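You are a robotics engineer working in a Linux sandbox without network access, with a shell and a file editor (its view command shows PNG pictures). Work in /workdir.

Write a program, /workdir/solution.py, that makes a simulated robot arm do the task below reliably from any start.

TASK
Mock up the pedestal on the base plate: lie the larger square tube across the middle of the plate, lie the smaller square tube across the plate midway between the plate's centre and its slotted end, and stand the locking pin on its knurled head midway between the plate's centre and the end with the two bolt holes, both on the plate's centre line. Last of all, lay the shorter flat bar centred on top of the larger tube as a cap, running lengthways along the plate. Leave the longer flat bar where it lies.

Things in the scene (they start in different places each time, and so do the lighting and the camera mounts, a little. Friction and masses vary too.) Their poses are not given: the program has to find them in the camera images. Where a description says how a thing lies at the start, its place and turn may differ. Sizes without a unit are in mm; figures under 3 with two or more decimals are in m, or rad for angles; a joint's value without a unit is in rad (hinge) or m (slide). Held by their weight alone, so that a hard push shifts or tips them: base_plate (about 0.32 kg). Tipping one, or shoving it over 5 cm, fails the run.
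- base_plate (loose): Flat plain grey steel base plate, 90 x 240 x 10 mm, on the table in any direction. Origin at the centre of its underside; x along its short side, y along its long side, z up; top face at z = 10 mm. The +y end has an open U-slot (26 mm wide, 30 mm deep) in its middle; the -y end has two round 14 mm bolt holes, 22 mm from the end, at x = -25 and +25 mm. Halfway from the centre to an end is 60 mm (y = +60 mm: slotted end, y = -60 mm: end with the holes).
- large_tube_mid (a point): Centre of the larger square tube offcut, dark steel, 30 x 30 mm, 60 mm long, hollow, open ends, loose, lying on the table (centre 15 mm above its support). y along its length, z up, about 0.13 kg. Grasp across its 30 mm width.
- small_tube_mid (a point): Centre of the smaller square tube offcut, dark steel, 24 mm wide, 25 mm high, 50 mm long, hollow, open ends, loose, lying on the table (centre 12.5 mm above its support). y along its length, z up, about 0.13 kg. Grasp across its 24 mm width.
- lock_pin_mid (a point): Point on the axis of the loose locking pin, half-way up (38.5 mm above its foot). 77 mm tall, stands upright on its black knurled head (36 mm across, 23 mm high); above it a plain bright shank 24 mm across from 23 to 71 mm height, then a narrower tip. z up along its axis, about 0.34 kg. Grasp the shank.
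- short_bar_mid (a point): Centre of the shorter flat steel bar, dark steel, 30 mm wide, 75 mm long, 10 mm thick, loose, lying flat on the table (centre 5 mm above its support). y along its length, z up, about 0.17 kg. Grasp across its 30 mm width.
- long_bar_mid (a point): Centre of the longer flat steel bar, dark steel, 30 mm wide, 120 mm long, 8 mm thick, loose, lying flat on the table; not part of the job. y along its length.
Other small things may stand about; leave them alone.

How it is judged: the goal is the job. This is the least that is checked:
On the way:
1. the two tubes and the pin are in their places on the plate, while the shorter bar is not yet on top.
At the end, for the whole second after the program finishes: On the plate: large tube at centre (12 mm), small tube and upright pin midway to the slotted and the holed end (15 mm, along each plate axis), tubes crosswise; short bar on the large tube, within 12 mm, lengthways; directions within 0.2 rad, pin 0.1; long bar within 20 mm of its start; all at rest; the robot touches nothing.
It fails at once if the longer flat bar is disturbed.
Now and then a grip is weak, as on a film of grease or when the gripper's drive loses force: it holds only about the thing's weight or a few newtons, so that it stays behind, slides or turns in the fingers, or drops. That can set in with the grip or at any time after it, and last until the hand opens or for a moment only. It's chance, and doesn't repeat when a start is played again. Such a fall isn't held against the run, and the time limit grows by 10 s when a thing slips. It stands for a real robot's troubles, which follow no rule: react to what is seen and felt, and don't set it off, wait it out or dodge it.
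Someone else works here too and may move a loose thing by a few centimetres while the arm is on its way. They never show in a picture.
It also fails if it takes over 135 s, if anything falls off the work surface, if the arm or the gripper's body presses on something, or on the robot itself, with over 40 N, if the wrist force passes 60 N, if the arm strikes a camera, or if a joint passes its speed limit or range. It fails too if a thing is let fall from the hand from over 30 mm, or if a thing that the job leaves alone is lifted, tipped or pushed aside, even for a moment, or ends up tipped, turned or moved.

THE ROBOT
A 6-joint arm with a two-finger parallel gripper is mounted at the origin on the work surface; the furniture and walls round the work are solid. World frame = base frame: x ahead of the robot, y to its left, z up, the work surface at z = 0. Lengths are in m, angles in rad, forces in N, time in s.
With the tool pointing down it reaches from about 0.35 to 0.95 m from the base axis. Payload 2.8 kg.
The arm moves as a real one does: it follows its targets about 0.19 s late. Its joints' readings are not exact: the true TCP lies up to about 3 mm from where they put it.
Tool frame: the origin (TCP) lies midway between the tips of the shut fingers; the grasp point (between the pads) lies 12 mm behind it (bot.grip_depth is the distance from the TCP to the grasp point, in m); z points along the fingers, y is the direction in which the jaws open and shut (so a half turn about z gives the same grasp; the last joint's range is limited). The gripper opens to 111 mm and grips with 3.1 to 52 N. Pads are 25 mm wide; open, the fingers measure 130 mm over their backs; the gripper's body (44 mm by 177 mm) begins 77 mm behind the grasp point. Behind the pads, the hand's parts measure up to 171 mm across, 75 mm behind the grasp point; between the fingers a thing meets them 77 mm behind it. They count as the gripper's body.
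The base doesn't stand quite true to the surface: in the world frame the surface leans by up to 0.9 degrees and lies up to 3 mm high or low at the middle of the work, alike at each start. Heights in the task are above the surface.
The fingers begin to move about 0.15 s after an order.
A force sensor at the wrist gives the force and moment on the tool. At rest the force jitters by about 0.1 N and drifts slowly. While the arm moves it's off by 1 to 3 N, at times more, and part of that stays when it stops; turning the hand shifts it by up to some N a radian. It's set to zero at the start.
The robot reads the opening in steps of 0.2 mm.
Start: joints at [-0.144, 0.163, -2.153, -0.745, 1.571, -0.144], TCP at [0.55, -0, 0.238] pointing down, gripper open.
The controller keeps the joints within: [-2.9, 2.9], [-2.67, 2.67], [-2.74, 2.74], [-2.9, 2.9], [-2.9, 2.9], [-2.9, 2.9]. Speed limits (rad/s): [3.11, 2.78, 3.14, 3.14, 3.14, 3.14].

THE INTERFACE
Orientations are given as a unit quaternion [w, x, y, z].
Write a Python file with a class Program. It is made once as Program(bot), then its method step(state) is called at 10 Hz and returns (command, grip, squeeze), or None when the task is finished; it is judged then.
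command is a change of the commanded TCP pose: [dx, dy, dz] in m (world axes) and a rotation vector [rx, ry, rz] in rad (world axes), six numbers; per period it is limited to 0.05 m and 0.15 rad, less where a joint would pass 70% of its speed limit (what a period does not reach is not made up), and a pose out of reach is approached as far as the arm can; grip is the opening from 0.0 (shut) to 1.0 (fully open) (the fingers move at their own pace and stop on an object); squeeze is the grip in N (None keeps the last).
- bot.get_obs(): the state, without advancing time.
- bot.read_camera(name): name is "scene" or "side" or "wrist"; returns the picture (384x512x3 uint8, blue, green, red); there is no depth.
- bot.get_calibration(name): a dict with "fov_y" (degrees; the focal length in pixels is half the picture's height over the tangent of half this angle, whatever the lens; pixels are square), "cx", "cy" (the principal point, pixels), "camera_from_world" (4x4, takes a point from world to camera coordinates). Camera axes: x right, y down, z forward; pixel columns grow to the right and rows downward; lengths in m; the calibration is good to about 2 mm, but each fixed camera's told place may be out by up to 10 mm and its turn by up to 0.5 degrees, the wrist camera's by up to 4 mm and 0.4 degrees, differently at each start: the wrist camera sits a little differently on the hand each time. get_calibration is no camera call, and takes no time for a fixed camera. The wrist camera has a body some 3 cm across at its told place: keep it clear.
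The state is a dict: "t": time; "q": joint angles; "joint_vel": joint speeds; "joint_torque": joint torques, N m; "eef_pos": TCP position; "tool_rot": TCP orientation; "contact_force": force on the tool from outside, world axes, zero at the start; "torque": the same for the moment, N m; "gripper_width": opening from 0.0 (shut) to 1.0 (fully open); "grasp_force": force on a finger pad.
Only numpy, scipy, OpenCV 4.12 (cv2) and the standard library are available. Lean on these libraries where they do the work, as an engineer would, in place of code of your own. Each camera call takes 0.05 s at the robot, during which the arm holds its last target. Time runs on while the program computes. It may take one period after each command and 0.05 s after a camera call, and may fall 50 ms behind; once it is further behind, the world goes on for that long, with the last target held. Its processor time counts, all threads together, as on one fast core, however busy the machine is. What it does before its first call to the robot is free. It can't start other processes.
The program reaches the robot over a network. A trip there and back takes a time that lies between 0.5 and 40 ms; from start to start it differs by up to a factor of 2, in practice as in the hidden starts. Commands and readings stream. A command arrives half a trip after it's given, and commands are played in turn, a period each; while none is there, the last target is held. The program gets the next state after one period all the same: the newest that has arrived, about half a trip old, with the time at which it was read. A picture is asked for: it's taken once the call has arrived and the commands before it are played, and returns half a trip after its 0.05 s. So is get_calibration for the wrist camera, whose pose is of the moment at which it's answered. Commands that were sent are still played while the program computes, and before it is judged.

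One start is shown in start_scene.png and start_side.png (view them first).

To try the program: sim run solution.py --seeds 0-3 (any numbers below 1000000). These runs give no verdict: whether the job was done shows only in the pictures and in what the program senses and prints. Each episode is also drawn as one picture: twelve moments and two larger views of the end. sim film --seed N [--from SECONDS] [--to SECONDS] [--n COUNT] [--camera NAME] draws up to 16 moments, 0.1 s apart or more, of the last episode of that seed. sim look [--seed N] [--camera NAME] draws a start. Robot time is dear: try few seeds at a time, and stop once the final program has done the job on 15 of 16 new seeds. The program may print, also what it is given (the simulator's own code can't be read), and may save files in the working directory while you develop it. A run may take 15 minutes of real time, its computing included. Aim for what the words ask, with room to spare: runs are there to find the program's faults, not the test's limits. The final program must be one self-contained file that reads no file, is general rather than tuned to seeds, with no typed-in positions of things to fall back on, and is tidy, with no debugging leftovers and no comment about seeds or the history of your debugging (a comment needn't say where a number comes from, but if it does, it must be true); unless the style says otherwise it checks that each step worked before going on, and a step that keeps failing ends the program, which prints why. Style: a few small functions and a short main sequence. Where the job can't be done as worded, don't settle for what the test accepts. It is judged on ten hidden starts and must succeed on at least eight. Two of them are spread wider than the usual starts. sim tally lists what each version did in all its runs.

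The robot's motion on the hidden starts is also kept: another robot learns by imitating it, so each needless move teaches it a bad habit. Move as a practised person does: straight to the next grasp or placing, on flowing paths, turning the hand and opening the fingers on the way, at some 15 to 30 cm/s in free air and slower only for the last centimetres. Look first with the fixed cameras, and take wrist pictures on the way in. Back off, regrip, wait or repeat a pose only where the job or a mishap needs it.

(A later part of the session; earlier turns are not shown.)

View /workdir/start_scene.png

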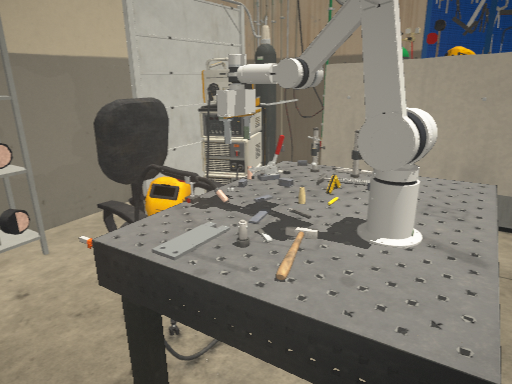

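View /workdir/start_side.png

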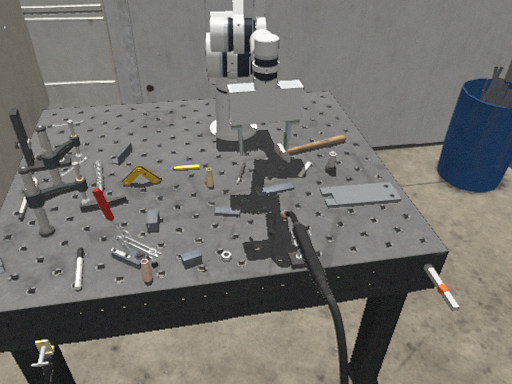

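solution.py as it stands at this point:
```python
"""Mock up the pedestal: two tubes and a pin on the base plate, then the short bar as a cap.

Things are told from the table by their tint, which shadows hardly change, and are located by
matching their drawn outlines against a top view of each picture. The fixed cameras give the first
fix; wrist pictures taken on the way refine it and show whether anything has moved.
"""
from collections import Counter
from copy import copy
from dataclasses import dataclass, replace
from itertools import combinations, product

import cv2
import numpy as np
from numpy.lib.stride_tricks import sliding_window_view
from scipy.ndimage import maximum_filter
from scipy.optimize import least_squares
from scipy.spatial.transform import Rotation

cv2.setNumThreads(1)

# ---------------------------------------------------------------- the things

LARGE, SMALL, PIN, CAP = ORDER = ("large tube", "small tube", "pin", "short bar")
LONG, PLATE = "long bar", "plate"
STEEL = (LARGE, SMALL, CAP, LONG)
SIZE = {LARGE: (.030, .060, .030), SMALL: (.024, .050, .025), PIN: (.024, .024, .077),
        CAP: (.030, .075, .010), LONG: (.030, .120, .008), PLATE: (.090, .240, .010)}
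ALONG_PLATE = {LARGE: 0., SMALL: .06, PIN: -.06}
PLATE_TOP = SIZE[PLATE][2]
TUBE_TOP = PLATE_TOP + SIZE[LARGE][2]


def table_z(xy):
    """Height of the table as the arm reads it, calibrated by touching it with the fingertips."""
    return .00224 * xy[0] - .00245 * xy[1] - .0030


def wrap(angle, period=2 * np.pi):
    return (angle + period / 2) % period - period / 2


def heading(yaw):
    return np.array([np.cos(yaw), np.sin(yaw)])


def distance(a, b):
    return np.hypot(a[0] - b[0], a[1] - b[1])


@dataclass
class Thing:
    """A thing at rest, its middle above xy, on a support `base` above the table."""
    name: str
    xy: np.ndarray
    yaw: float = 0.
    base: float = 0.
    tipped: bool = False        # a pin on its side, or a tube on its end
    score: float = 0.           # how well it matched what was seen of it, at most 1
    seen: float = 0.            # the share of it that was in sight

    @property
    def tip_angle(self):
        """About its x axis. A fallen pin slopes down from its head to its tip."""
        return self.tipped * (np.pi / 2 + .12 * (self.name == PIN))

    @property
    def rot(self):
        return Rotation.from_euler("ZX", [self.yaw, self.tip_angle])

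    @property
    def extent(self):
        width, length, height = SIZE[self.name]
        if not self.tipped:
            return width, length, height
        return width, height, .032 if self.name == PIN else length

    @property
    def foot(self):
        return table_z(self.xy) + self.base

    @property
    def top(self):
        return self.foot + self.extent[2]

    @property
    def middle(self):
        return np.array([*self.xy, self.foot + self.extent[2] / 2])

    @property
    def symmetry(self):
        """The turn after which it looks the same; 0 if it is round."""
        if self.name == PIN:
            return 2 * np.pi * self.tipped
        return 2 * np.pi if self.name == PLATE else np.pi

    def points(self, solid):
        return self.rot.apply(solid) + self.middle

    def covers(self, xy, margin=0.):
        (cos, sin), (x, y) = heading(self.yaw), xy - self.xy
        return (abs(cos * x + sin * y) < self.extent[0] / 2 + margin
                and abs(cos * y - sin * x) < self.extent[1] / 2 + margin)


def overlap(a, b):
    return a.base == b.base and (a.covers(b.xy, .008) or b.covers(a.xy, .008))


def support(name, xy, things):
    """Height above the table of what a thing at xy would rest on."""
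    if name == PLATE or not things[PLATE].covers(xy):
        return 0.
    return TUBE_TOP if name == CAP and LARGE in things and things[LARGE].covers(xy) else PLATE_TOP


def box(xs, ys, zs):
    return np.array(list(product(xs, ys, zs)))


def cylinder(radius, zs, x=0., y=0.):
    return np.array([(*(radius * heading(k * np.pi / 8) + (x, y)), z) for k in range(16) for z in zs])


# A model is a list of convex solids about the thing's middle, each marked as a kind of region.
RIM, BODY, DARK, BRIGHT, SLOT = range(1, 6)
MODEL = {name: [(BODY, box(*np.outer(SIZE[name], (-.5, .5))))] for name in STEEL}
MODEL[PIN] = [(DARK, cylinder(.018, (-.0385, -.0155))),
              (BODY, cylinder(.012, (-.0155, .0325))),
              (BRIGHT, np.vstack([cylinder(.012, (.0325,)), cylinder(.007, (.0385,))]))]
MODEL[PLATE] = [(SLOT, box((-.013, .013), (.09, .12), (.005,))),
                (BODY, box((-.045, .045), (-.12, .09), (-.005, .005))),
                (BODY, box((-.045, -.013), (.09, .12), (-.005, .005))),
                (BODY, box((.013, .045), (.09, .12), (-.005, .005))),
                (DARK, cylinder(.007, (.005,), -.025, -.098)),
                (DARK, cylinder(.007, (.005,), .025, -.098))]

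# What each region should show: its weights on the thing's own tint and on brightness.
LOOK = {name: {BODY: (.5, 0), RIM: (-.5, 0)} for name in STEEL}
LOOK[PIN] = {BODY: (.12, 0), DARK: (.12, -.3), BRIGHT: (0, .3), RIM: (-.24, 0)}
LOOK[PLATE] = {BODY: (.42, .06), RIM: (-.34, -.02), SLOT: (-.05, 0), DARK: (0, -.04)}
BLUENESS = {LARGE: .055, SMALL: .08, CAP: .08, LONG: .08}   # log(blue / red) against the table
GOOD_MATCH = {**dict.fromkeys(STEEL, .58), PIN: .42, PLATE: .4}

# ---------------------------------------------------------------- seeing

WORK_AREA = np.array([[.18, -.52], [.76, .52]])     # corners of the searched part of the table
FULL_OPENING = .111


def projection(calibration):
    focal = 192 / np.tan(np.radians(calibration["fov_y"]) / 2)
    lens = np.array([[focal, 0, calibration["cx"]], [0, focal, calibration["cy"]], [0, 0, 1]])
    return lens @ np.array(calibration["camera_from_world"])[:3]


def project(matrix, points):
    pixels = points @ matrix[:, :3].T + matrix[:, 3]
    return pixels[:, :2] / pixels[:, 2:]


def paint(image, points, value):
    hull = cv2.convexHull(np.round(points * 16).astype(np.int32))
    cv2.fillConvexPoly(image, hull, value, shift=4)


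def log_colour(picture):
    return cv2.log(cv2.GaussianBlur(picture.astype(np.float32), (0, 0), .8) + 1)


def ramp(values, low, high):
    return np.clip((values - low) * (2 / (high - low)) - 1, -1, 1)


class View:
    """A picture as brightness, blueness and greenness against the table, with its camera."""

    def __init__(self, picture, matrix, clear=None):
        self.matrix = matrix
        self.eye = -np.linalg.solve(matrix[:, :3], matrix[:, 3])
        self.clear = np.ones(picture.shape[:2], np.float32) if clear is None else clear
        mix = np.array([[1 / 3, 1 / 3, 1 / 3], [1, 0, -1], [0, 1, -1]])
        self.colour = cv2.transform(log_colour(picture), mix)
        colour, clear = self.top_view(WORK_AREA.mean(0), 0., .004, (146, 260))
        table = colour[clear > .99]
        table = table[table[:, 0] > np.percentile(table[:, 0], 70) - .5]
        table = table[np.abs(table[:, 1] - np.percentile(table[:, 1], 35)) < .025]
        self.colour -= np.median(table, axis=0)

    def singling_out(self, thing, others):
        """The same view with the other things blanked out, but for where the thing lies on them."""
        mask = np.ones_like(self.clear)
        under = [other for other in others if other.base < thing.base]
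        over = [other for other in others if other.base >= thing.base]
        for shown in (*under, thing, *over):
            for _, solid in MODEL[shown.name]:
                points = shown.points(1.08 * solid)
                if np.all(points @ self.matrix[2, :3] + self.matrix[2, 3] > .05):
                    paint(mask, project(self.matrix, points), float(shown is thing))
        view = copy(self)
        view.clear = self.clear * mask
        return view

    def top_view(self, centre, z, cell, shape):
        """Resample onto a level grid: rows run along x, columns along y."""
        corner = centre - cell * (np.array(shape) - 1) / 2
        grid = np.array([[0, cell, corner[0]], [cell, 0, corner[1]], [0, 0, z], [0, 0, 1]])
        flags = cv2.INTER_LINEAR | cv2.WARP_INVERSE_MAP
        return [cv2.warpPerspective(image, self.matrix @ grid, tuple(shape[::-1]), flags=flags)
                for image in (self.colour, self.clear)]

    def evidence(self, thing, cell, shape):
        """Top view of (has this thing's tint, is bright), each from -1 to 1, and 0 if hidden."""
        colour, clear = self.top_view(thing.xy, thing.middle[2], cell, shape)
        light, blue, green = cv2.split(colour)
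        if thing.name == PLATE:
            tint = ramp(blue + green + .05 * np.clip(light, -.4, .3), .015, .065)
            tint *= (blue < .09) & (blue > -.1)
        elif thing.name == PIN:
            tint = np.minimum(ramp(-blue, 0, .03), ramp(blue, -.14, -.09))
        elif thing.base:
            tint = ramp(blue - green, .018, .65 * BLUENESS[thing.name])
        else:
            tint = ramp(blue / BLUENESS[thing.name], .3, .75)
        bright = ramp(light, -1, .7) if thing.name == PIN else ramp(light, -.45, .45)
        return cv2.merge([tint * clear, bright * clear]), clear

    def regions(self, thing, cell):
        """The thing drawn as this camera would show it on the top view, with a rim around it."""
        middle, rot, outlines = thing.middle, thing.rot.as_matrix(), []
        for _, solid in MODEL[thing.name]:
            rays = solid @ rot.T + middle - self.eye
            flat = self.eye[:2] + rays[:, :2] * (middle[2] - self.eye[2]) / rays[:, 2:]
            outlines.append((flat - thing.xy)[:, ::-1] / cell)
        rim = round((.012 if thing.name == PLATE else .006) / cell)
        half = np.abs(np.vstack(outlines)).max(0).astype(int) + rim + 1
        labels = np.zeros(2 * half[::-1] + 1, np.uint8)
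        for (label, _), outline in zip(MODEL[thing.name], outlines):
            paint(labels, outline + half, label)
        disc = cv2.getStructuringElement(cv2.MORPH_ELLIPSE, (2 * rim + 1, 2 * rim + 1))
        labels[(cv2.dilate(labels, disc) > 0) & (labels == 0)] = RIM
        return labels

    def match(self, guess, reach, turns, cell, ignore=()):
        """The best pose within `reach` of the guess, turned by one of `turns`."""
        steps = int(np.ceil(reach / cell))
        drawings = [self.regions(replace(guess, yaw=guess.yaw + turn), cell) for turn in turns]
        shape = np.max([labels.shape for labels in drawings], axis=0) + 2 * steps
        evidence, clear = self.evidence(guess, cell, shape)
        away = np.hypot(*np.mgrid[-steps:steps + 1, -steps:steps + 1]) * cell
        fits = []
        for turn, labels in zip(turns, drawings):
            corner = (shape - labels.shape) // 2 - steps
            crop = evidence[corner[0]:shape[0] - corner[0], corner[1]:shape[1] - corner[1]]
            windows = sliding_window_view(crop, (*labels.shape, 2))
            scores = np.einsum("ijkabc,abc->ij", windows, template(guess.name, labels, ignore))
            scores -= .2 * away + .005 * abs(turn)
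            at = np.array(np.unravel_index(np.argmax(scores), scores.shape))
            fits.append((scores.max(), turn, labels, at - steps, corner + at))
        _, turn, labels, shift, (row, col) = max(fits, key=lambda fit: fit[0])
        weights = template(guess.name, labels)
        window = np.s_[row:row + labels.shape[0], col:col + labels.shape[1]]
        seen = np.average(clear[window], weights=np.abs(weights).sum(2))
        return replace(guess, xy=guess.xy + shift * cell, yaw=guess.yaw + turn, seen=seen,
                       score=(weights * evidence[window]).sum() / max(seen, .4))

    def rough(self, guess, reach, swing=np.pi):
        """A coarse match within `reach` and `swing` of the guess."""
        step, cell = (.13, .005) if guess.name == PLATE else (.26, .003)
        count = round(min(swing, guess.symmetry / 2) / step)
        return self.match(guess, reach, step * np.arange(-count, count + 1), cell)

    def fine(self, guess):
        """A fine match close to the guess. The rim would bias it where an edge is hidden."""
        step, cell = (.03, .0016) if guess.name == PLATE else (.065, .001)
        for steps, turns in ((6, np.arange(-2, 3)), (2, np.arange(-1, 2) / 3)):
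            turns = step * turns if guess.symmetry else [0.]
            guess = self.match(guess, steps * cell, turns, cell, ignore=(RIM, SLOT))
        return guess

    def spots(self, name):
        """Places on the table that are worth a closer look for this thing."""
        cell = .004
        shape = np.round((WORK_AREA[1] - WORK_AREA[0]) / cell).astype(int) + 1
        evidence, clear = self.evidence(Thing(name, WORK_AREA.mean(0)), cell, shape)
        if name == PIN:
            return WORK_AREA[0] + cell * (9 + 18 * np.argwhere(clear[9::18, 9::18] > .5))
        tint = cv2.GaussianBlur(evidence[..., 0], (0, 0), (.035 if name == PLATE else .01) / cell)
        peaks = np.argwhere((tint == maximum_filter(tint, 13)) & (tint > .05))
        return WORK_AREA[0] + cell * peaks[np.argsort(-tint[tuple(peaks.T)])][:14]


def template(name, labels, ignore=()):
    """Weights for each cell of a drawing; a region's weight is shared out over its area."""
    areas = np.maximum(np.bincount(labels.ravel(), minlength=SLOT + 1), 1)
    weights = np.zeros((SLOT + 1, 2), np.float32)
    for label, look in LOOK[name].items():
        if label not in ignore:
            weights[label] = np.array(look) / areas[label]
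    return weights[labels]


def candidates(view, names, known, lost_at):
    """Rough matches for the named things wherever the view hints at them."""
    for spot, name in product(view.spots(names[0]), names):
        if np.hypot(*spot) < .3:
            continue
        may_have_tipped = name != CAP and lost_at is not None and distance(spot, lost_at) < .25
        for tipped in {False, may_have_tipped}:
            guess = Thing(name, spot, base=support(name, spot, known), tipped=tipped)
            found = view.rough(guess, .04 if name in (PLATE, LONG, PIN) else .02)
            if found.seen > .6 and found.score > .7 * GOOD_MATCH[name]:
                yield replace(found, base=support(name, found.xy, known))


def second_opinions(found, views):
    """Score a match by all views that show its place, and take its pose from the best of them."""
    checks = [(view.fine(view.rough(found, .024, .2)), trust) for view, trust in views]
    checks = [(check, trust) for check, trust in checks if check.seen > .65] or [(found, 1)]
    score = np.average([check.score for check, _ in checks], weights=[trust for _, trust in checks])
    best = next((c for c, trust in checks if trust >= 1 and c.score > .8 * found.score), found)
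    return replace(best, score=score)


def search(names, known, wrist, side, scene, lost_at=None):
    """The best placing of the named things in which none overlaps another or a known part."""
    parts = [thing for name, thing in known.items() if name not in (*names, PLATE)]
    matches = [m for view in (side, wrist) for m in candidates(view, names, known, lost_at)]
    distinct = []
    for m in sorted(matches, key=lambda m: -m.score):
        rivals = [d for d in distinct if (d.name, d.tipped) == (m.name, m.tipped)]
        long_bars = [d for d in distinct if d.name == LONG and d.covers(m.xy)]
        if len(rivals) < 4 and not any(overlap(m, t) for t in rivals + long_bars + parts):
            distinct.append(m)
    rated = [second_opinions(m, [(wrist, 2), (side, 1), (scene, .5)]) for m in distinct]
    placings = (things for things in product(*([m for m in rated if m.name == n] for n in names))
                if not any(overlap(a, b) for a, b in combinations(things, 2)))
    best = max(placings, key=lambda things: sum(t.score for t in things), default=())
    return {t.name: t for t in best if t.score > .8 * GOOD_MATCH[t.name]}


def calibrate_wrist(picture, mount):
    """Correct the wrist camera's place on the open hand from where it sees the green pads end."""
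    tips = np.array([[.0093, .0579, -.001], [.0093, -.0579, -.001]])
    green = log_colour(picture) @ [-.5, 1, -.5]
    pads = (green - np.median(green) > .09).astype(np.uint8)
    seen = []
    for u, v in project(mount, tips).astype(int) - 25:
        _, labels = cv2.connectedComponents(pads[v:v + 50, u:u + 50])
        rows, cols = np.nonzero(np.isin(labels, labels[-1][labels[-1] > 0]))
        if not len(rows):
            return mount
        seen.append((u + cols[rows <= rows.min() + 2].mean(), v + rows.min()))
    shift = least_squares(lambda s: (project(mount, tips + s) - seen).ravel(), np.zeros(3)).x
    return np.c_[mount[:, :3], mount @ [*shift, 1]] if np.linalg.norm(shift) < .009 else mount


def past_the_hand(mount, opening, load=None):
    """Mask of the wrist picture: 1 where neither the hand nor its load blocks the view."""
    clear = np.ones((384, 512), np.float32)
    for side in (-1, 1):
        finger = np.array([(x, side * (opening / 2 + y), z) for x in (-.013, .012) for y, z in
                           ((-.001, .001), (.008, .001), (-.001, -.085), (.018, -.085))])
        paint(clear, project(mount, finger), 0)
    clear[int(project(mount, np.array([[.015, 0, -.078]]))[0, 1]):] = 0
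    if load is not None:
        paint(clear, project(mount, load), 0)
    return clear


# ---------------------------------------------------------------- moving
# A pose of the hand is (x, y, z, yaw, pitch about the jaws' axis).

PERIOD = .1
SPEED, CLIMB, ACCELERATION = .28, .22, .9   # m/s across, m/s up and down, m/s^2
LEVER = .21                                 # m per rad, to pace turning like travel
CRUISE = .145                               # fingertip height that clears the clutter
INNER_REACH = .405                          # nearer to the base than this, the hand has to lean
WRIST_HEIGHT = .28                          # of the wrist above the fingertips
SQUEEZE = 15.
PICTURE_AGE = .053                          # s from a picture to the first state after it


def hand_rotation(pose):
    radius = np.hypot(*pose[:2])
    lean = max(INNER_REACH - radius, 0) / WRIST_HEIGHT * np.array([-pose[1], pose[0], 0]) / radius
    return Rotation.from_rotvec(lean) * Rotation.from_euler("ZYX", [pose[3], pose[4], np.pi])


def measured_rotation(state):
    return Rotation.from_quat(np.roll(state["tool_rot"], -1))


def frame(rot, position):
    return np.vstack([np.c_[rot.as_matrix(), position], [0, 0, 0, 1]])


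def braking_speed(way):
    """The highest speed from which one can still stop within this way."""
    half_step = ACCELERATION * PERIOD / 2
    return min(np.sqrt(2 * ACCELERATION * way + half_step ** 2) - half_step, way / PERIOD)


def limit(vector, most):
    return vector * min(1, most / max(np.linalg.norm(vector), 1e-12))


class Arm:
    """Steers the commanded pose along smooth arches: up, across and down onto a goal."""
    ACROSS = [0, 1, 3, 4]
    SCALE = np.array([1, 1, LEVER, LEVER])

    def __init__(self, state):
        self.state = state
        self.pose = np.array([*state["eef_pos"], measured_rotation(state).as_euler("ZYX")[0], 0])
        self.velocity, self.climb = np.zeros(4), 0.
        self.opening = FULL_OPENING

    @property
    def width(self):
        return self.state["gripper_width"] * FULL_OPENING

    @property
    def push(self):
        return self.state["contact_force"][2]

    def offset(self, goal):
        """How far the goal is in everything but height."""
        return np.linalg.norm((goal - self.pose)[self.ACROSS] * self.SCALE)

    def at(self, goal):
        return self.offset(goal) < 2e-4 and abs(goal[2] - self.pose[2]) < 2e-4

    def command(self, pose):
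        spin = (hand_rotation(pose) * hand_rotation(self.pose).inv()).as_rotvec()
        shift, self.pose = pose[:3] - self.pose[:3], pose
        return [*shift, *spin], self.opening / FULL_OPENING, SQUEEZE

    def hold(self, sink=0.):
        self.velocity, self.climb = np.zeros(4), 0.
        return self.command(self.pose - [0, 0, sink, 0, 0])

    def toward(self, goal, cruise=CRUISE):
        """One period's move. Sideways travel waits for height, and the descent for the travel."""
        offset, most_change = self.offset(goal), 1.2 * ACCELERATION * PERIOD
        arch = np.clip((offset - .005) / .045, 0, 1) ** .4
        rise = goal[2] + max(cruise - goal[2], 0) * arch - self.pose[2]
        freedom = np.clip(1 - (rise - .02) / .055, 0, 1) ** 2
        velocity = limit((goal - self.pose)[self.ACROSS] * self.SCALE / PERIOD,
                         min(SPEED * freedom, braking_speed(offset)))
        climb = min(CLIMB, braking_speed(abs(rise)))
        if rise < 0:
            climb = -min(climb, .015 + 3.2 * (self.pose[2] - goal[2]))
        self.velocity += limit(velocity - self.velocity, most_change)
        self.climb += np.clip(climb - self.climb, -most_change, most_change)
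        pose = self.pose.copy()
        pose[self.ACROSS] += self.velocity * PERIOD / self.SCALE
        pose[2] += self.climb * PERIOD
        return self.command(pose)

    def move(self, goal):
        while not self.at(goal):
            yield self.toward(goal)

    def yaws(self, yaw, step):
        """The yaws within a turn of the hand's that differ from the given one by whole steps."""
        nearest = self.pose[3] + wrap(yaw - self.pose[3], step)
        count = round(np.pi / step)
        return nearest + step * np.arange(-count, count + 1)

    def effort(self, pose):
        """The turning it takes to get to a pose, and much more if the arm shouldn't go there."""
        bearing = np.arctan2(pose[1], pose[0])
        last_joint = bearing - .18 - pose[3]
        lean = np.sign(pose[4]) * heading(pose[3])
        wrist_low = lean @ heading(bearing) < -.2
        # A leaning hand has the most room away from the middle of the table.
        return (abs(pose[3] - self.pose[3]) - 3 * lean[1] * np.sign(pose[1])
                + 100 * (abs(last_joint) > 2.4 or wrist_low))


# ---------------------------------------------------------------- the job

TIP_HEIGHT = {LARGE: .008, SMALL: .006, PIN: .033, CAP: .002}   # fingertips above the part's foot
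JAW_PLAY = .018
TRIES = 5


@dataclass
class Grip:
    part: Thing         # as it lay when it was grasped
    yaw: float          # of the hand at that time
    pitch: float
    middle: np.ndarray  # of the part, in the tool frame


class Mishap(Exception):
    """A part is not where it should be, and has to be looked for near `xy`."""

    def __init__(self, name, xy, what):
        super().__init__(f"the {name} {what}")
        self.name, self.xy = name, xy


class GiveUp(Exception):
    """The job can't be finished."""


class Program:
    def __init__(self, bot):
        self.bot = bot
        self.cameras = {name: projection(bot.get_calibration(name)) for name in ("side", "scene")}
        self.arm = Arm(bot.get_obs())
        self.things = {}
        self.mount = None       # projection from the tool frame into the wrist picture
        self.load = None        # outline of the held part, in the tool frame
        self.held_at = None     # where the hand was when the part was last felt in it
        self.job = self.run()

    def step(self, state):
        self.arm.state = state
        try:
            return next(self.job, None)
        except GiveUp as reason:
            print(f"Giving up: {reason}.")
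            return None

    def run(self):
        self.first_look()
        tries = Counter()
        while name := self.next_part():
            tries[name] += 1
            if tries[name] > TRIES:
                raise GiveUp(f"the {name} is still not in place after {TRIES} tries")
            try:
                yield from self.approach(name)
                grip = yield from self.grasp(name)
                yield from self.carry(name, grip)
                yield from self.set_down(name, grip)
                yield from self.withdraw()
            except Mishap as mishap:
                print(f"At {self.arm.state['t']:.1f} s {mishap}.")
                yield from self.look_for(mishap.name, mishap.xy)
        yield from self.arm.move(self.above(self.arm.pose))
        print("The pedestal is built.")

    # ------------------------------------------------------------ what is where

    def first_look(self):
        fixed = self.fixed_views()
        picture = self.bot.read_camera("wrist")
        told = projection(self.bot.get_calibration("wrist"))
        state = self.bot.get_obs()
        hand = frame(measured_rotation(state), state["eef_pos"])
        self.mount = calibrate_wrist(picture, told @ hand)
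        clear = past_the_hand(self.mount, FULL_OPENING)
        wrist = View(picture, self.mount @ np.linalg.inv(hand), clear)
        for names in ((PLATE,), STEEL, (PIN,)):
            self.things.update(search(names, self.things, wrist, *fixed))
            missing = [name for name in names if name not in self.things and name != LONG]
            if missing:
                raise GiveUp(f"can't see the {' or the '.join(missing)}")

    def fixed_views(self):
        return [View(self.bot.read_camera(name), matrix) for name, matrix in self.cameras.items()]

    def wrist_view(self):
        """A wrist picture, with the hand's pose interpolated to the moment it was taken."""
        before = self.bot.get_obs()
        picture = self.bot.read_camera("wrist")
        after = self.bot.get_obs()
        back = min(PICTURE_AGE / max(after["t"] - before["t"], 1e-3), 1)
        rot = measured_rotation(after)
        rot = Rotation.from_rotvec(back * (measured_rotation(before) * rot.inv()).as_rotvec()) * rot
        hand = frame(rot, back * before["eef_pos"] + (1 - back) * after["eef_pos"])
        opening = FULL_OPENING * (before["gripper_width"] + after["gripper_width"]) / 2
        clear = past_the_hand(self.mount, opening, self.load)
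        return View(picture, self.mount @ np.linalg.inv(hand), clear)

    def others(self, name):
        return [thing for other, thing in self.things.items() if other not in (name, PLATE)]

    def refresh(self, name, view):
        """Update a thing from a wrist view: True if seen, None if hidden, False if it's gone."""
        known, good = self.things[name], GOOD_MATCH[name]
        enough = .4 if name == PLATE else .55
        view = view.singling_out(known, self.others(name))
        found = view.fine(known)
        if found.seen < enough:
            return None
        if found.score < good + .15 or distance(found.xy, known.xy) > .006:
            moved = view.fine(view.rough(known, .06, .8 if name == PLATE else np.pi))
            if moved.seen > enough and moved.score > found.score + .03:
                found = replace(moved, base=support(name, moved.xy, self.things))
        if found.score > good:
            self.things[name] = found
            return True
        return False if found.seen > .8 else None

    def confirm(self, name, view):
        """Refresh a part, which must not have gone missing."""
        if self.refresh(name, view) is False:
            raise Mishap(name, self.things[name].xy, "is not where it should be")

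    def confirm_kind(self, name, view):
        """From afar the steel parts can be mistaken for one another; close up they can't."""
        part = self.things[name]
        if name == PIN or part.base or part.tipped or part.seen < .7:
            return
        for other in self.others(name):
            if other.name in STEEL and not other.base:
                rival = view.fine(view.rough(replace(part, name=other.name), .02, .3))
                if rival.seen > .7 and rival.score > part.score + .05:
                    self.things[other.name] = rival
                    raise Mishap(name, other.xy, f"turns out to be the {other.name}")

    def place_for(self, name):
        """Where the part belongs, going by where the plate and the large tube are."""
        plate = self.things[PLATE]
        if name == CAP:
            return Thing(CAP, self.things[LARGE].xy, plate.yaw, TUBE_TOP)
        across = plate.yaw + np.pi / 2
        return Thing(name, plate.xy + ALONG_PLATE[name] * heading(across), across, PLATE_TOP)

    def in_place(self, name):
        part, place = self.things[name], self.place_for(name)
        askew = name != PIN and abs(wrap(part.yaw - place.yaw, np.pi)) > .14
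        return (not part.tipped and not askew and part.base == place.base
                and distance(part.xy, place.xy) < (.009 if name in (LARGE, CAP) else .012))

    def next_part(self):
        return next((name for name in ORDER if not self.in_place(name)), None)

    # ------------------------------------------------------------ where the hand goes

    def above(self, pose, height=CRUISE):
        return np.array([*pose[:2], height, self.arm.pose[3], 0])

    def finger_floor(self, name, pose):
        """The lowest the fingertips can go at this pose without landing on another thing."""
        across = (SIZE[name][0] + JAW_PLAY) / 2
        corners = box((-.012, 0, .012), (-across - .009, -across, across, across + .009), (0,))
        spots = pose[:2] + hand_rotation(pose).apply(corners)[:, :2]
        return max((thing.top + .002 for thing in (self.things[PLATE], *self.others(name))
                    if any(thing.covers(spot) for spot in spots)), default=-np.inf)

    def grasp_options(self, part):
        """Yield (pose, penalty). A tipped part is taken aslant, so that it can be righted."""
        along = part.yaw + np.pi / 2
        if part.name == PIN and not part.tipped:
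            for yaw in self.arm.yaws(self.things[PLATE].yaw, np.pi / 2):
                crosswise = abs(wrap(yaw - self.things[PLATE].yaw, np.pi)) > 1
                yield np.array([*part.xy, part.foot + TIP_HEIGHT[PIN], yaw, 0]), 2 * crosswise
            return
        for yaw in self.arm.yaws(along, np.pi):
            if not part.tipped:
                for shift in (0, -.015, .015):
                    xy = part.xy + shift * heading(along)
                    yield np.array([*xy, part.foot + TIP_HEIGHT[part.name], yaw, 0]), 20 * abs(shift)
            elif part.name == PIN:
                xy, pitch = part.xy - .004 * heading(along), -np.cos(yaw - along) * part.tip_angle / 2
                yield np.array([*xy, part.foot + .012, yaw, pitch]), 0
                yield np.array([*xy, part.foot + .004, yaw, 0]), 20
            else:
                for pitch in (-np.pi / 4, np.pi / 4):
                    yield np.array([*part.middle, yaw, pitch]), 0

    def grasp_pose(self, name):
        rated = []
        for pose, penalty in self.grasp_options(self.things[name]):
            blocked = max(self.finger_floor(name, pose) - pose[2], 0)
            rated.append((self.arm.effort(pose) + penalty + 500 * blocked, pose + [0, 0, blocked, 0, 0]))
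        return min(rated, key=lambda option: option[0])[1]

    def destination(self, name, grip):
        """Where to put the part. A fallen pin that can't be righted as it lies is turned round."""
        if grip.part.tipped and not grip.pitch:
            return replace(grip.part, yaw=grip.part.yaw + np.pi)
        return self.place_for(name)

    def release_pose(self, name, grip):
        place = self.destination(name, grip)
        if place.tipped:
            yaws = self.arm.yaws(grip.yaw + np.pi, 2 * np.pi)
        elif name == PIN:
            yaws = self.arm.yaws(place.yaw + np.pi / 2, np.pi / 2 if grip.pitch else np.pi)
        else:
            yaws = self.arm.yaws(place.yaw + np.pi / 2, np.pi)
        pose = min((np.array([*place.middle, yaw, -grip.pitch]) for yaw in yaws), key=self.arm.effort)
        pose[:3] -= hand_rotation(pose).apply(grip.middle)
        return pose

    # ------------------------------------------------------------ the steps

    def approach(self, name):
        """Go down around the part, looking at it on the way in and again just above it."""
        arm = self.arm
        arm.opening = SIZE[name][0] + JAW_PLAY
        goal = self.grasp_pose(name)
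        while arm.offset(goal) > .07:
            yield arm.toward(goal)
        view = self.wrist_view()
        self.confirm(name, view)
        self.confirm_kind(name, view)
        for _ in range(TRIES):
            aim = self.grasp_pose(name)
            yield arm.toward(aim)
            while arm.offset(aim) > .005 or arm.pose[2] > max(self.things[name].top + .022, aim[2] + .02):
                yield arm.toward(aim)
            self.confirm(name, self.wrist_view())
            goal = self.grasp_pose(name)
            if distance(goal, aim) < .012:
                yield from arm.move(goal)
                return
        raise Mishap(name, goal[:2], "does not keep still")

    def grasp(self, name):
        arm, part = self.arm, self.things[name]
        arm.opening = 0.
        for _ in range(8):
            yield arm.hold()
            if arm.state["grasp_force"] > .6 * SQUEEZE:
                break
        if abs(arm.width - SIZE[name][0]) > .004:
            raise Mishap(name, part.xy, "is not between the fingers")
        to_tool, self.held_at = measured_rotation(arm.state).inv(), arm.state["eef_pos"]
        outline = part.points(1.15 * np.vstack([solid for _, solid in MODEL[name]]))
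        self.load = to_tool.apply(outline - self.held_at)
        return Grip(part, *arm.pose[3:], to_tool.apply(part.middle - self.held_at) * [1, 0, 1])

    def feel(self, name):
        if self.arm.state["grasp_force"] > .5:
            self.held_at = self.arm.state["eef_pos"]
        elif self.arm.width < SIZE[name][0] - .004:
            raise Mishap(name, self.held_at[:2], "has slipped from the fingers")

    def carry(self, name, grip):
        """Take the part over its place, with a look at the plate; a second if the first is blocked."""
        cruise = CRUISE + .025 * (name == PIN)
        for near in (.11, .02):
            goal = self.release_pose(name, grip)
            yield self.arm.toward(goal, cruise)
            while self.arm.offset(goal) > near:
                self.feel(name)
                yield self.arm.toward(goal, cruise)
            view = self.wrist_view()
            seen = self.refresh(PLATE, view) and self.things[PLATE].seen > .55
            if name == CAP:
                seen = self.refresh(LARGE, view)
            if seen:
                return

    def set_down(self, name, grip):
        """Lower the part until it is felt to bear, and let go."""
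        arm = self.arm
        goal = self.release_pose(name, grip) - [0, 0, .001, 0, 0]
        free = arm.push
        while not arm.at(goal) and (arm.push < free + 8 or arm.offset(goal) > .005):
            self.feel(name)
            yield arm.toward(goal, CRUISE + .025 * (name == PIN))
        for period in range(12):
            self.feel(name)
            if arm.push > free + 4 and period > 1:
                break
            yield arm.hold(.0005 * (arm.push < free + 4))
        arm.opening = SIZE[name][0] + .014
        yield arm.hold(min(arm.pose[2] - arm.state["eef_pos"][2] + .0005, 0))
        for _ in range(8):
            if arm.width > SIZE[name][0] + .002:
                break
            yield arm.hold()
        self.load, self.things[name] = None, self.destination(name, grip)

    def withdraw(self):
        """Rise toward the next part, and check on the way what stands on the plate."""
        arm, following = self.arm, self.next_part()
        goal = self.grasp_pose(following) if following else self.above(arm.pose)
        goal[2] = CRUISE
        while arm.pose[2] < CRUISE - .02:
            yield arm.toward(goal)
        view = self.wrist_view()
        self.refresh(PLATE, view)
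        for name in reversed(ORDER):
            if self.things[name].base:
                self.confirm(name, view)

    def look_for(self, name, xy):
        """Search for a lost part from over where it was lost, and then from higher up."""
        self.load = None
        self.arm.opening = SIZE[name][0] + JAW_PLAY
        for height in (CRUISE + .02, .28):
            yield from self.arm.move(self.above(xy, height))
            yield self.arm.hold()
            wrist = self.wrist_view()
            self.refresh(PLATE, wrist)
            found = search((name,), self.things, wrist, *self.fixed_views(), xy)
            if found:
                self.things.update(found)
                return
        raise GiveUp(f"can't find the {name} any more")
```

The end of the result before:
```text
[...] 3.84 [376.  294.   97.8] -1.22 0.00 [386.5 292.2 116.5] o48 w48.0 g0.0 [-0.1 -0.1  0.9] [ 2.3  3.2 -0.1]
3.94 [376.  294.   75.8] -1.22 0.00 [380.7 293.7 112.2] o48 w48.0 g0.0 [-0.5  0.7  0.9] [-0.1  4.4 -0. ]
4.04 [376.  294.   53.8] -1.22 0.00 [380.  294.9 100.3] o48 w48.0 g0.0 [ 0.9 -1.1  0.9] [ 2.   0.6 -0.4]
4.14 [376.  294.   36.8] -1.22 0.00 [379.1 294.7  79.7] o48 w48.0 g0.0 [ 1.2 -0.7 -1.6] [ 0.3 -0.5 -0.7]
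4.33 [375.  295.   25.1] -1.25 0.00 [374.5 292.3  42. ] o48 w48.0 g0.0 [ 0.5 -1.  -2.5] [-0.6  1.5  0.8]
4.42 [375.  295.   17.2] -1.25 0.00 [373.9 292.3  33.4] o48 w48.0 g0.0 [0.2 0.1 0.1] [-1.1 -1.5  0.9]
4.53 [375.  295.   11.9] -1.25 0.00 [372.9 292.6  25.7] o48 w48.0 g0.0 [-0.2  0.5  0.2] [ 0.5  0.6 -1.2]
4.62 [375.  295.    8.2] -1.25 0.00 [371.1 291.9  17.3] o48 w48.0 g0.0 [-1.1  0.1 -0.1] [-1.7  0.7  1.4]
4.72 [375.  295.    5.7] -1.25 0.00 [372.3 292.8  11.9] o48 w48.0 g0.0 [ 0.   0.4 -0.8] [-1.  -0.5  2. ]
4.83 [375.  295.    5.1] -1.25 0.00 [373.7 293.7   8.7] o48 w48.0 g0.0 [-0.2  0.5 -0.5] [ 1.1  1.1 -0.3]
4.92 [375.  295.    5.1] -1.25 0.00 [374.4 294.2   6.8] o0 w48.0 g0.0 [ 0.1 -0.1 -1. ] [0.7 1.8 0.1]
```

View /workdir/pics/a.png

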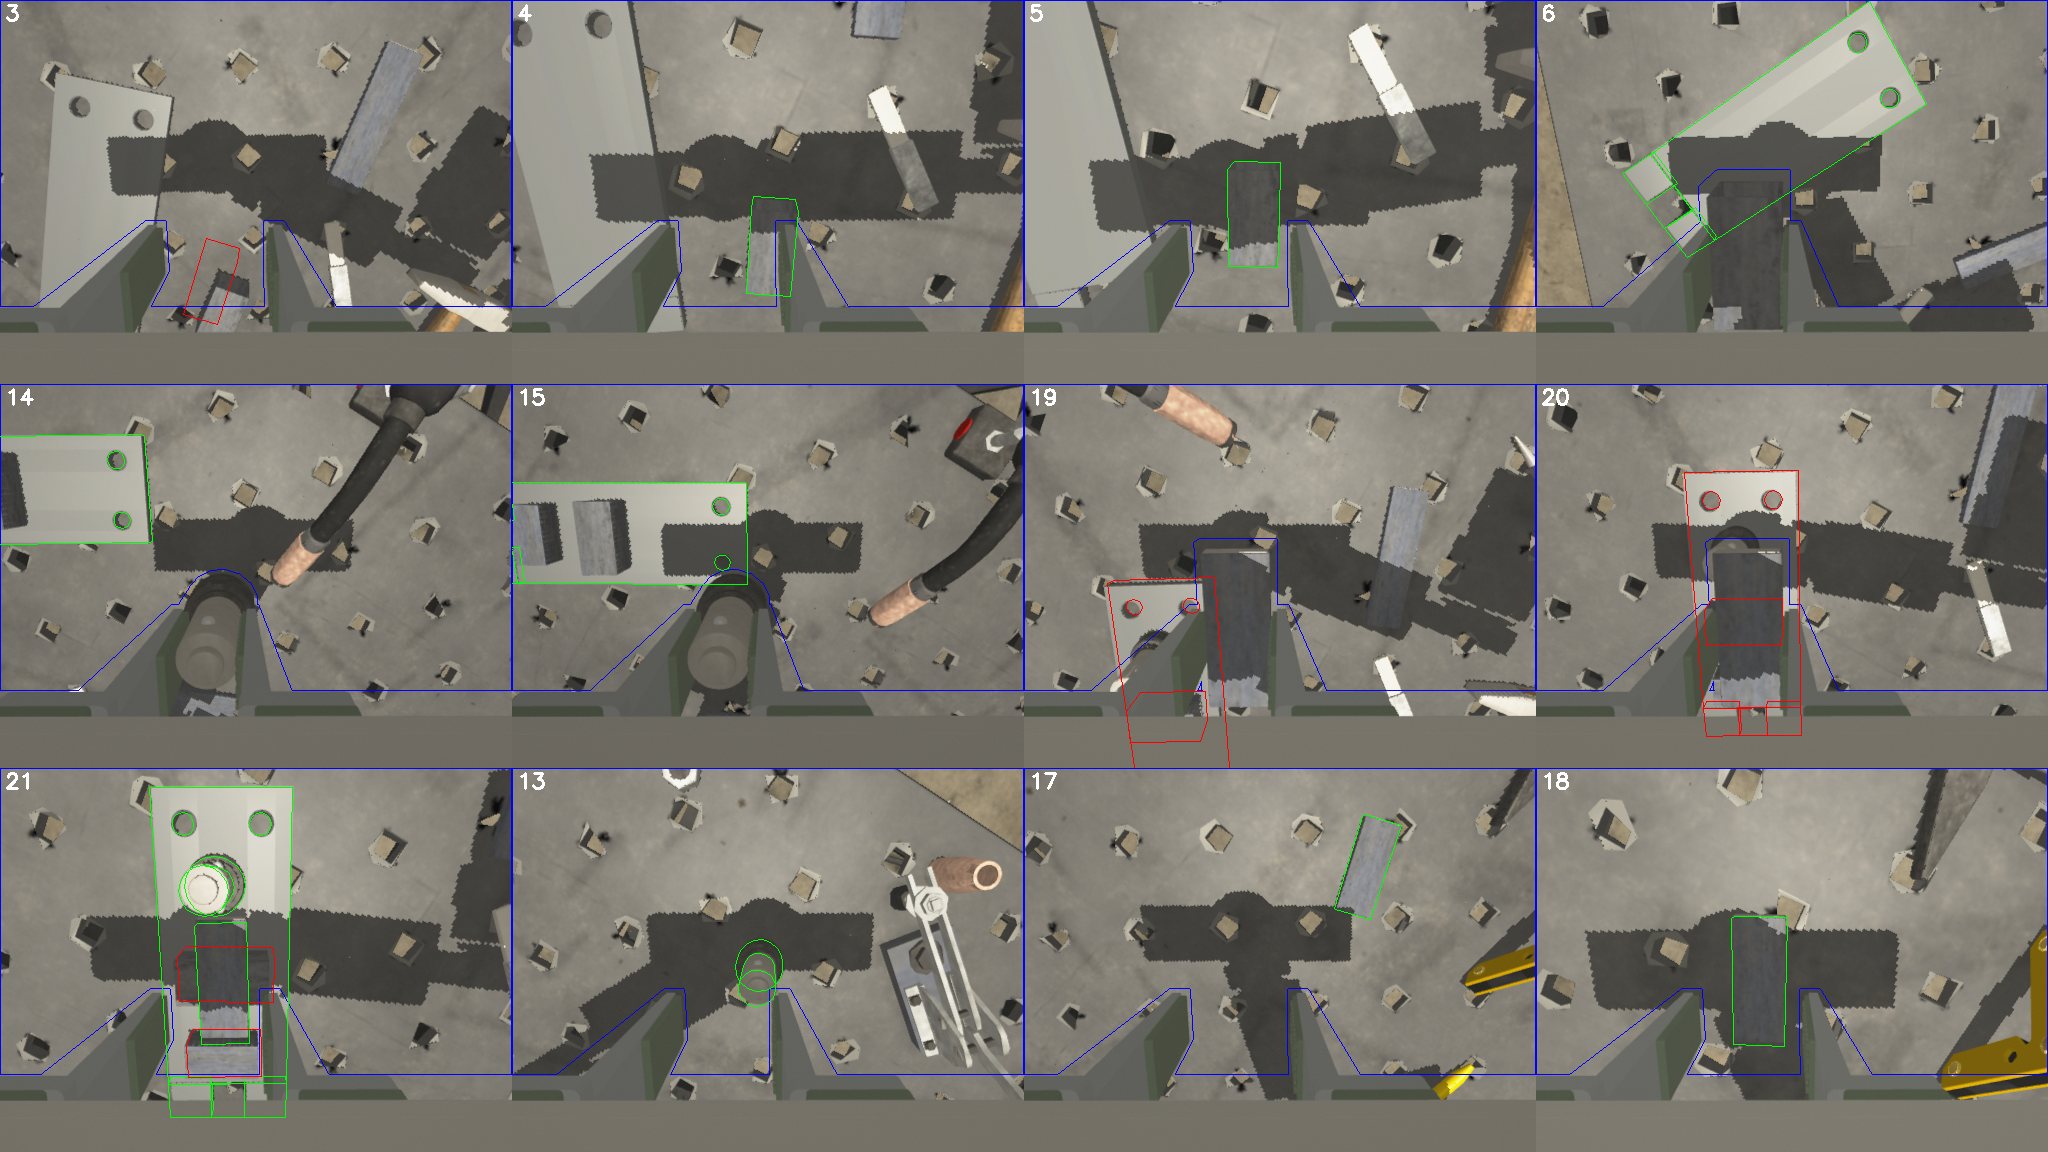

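```bash
cd /workdir; python3 - <<'E'
s=open('solution.py').read()
s=s.replace('''    def others(self, name):''','''    def in_sight(self, name):
        """The share of the thing that a wrist picture taken now would show."""
        thing, state = self.things[name], self.arm.state
        points = thing.points(box(*np.outer(SIZE[name], (-.45, 0, .45))))
        pixels = project(self.mount, measured_rotation(state).inv().apply(points - state["eef_pos"]))
        clear = past_the_hand(self.mount, self.arm.width, self.load)
        return map_coordinates(clear, pixels.T[::-1], order=0).mean()

    def others(self, name):''')
s=s.replace("import maximum_filter","import map_coordinates, maximum_filter")
a=s.index("    def approach("); b=s.index("    def grasp(self")
s=s[:a]+'''    def approach(self, name):
        """Go down around the part, looking at it on the way in and again just above it."""
        arm = self.arm
        arm.opening = SIZE[name][0] + JAW_PLAY
        goal, cruise, sighted = self.grasp_pose(name), CRUISE, False
        for _ in range(TRIES):
            hover = max(self.things[name].top, goal[2]) + .04
            yield arm.toward(goal, cruise)
            while not (close := arm.offset(goal) < .005 and arm.pose[2] < hover):
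                if not sighted and .01 < arm.offset(goal) < .1 and self.in_sight(name) > .95:
                    break
                yield arm.toward(goal, cruise)
            view = self.wrist_view()
            self.confirm(name, view)
            if not sighted:
                self.confirm_kind(name, view)
            aim, goal, sighted = goal, self.grasp_pose(name), True
            cruise = hover if close and arm.offset(goal) < .07 else CRUISE
            if close and distance(goal, aim) < .02:
                yield from arm.move(goal, cruise)
                return
        raise Mishap(name, goal[:2], "does not keep still")

'''+s[b:]
s=s.replace('''    def move(self, goal):
        while not self.at(goal):
            yield self.toward(goal)
''','''    def move(self, goal, cruise=CRUISE):
        while not self.at(goal):
            yield self.toward(goal, cruise)
''')
a=s.index("    def carry("); b=s.index("    def set_down(")
s=s[:a]+'''    def carry(self, name, grip):
        """Take the part toward its place until the plate comes into sight, and look at it."""
        arm, goal = self.arm, self.release_pose(name, grip)
        while arm.offset(goal) > .02:
            if arm.pose[2] > CRUISE - .02 and arm.offset(goal) < .1 and self.in_sight(PLATE) > .7:
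                break
            self.feel(name)
            yield arm.toward(goal, grip.cruise)
        if self.in_sight(PLATE) > .3:
            view = self.wrist_view()
            self.refresh(PLATE, view)
            if name == CAP:
                self.refresh(LARGE, view)

'''+s[b:]
s=s.replace("yield arm.toward(goal, CRUISE + .025 * (name == PIN))","yield arm.toward(goal, grip.cruise)")
s=s.replace('''    middle: np.ndarray  # of the part, in the tool frame
''','''    middle: np.ndarray  # of the part, in the tool frame

    @property
    def cruise(self):
        """The pin hangs further below the fingertips than the other parts."""
        return CRUISE + .025 * (self.part.name == PIN)
''')
s=s.replace('''        free = arm.push
        while not arm.at(goal) and (arm.push < free + 8 or arm.offset(goal) > .005):
''','''        free = arm.push
        while not arm.at(goal) and (arm.push < free + 8 or arm.offset(goal) > .005):
''')
open('solution.py','w').write(s)
E
cat > inject.txt <<'E'

_Q=Program
class Program(_Q):
    """Test only: let go of chosen parts once, in the middle of the carry."""
    def feel(s,name):
        s.__dict__.setdefault('done',{})
        if name in DROP and s.arm.pose[2]>.13:
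            n=s.done[name]=s.done.get(name,0)+1
            if n==DROP[name]: s.arm.opening=.05; print('INJECT drop',name)
            if n==DROP[name]+2: s.arm.opening=0.
        super().feel(name)
DROP={PIN:5}
E
python3 mkdev.py inject.txt; sim run dev.py --seeds 5 
```

```text
seed 5: ran (41.2 s, 4.64 s of it while the program computed)
  peaks (forces smoothed over 0.04 s; joint_speed as a share of its limit): {'wrist_N': 10.98, 'joint_speed': 0.54}
  printed:
    log 56617991
    search [2, 0, 1] 0.12s plate [550.  158.2] yaw -1.35 base 0.00 s0.71/0.90
    search [2, 0, 1] 0.83s large tube [ 501. -266.] yaw 0.33 base 0.00 s0.87/0.84 | small tube [ 420. -245.] yaw -0.87 base 0.00 s0.76/0.82 | short bar [335. 409.] yaw 0.30 base 0.00 s0.79/1.00 | long bar [386.  50.] yaw 0.46 base 0.00 s0.78/1.00
    search [2, 0, 1] 0.21s pin [ 533. -167.] yaw 0.00 base 0.00 s0.55/1.00
     2.5 v3 True large tube [ 502. -262.] yaw 0.35 base 0.00 s0.94/1.00 d4  8ms
     3.2 v4 True large tube [ 502. -263.] yaw 0.35 base 0.00 s0.88/1.00 d1  8ms
     6.5 v5 True plate [550.  161.4] yaw -1.34 base 0.00 s0.63/0.53 d3  20ms
     8.8 v6 True plate [550.  159.8] yaw -1.35 base 0.00 s0.71/0.83 d2  16ms
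     8.8 v6 True large tube [552.  161.4] yaw 0.25 base 0.01 s0.90/0.98 d2 err [2.  1.6] 0.03 4ms
     10.4 v7 True small tube [ 422. -243.] yaw -0.89 base 0.00 s0.93/1.00 d3  4ms
     11.0 v8 True small tube [ 422. -243.] yaw -0.89 base 0.00 s0.90/0.98 d0  8ms
     14.6 v9 True plate [551.6 161.4] yaw -1.34 base 0.00 s0.69/0.59 d2  24ms
     17.0 v10 True plate [550.  159.8] yaw -1.34 base 0.00 s0.69/0.79 d2  16ms
     17.0 v10 True small tube [612.  174.1] yaw 0.23 base 0.01 s0.88/0.98 d2 err [3.6 0.6] 0.00 8ms
     17.0 v10 True large tube [552.  161.4] yaw 0.27 base 0.01 s0.91/0.99 d0 err [2.  1.6] 0.04 4ms
     18.1 v11 True pin [ 534. -165.] yaw 0.00 base 0.00 s0.56/1.00 d2  4ms
     18.5 v12 True pin [ 533. -164.] yaw 0.00 base 0.00 s0.57/1.00 d1  4ms
    INJECT drop pin
     21.5 v13 True plate [550.  158.2] yaw -1.34 base 0.00 s0.70/0.63 d2  16ms
    At 21.5 s the pin has slipped from the fingers.
     22.8 v14 None KEPT plate [550.  158.2] yaw -1.34 base 0.00 s0.70/0.63 d0  20ms
    search [14, 15, 16] 1.41s pin [439.  48.] yaw -2.73 base 0.00 TIPPED s0.50/1.00
     25.1 v17 True pin [447.  41.] yaw -2.80 base 0.00 TIPPED s0.46/1.00 d11  60ms
     32.8 v18 None KEPT plate [550.  158.2] yaw -1.34 base 0.00 s0.70/0.63 d0  20ms
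     32.8 v18 None KEPT small tube [612.  174.1] yaw 0.23 base 0.01 s0.88/0.98 d0 err [3.6 2.2] 0.00 8ms
     32.8 v18 None KEPT large tube [552.  161.4] yaw 0.27 base 0.01 s0.91/0.99 d0 err [2.  3.2] 0.04 12ms
     35.1 v19 False KEPT pin [447.  41.] yaw 0.35 base 0.00 TIPPED s0.46/1.00 d0  52ms
    At 35.1 s the pin is not where it should be.
     36.3 v20 None KEPT plate [550.  158.2] yaw -1.34 base 0.00 s0.70/0.63 d0  20ms
    search [20, 21, 22] 1.22s 
     38.4 v23 None KEPT plate [550.  158.2] yaw -1.34 base 0.00 s0.70/0.63 d0  24ms
    search [23, 24, 25] 1.58s 
    Giving up: can't find the pin any more.
seed 5 drawn, picture: /workdir/pics/film_25_5.png
1 run
```

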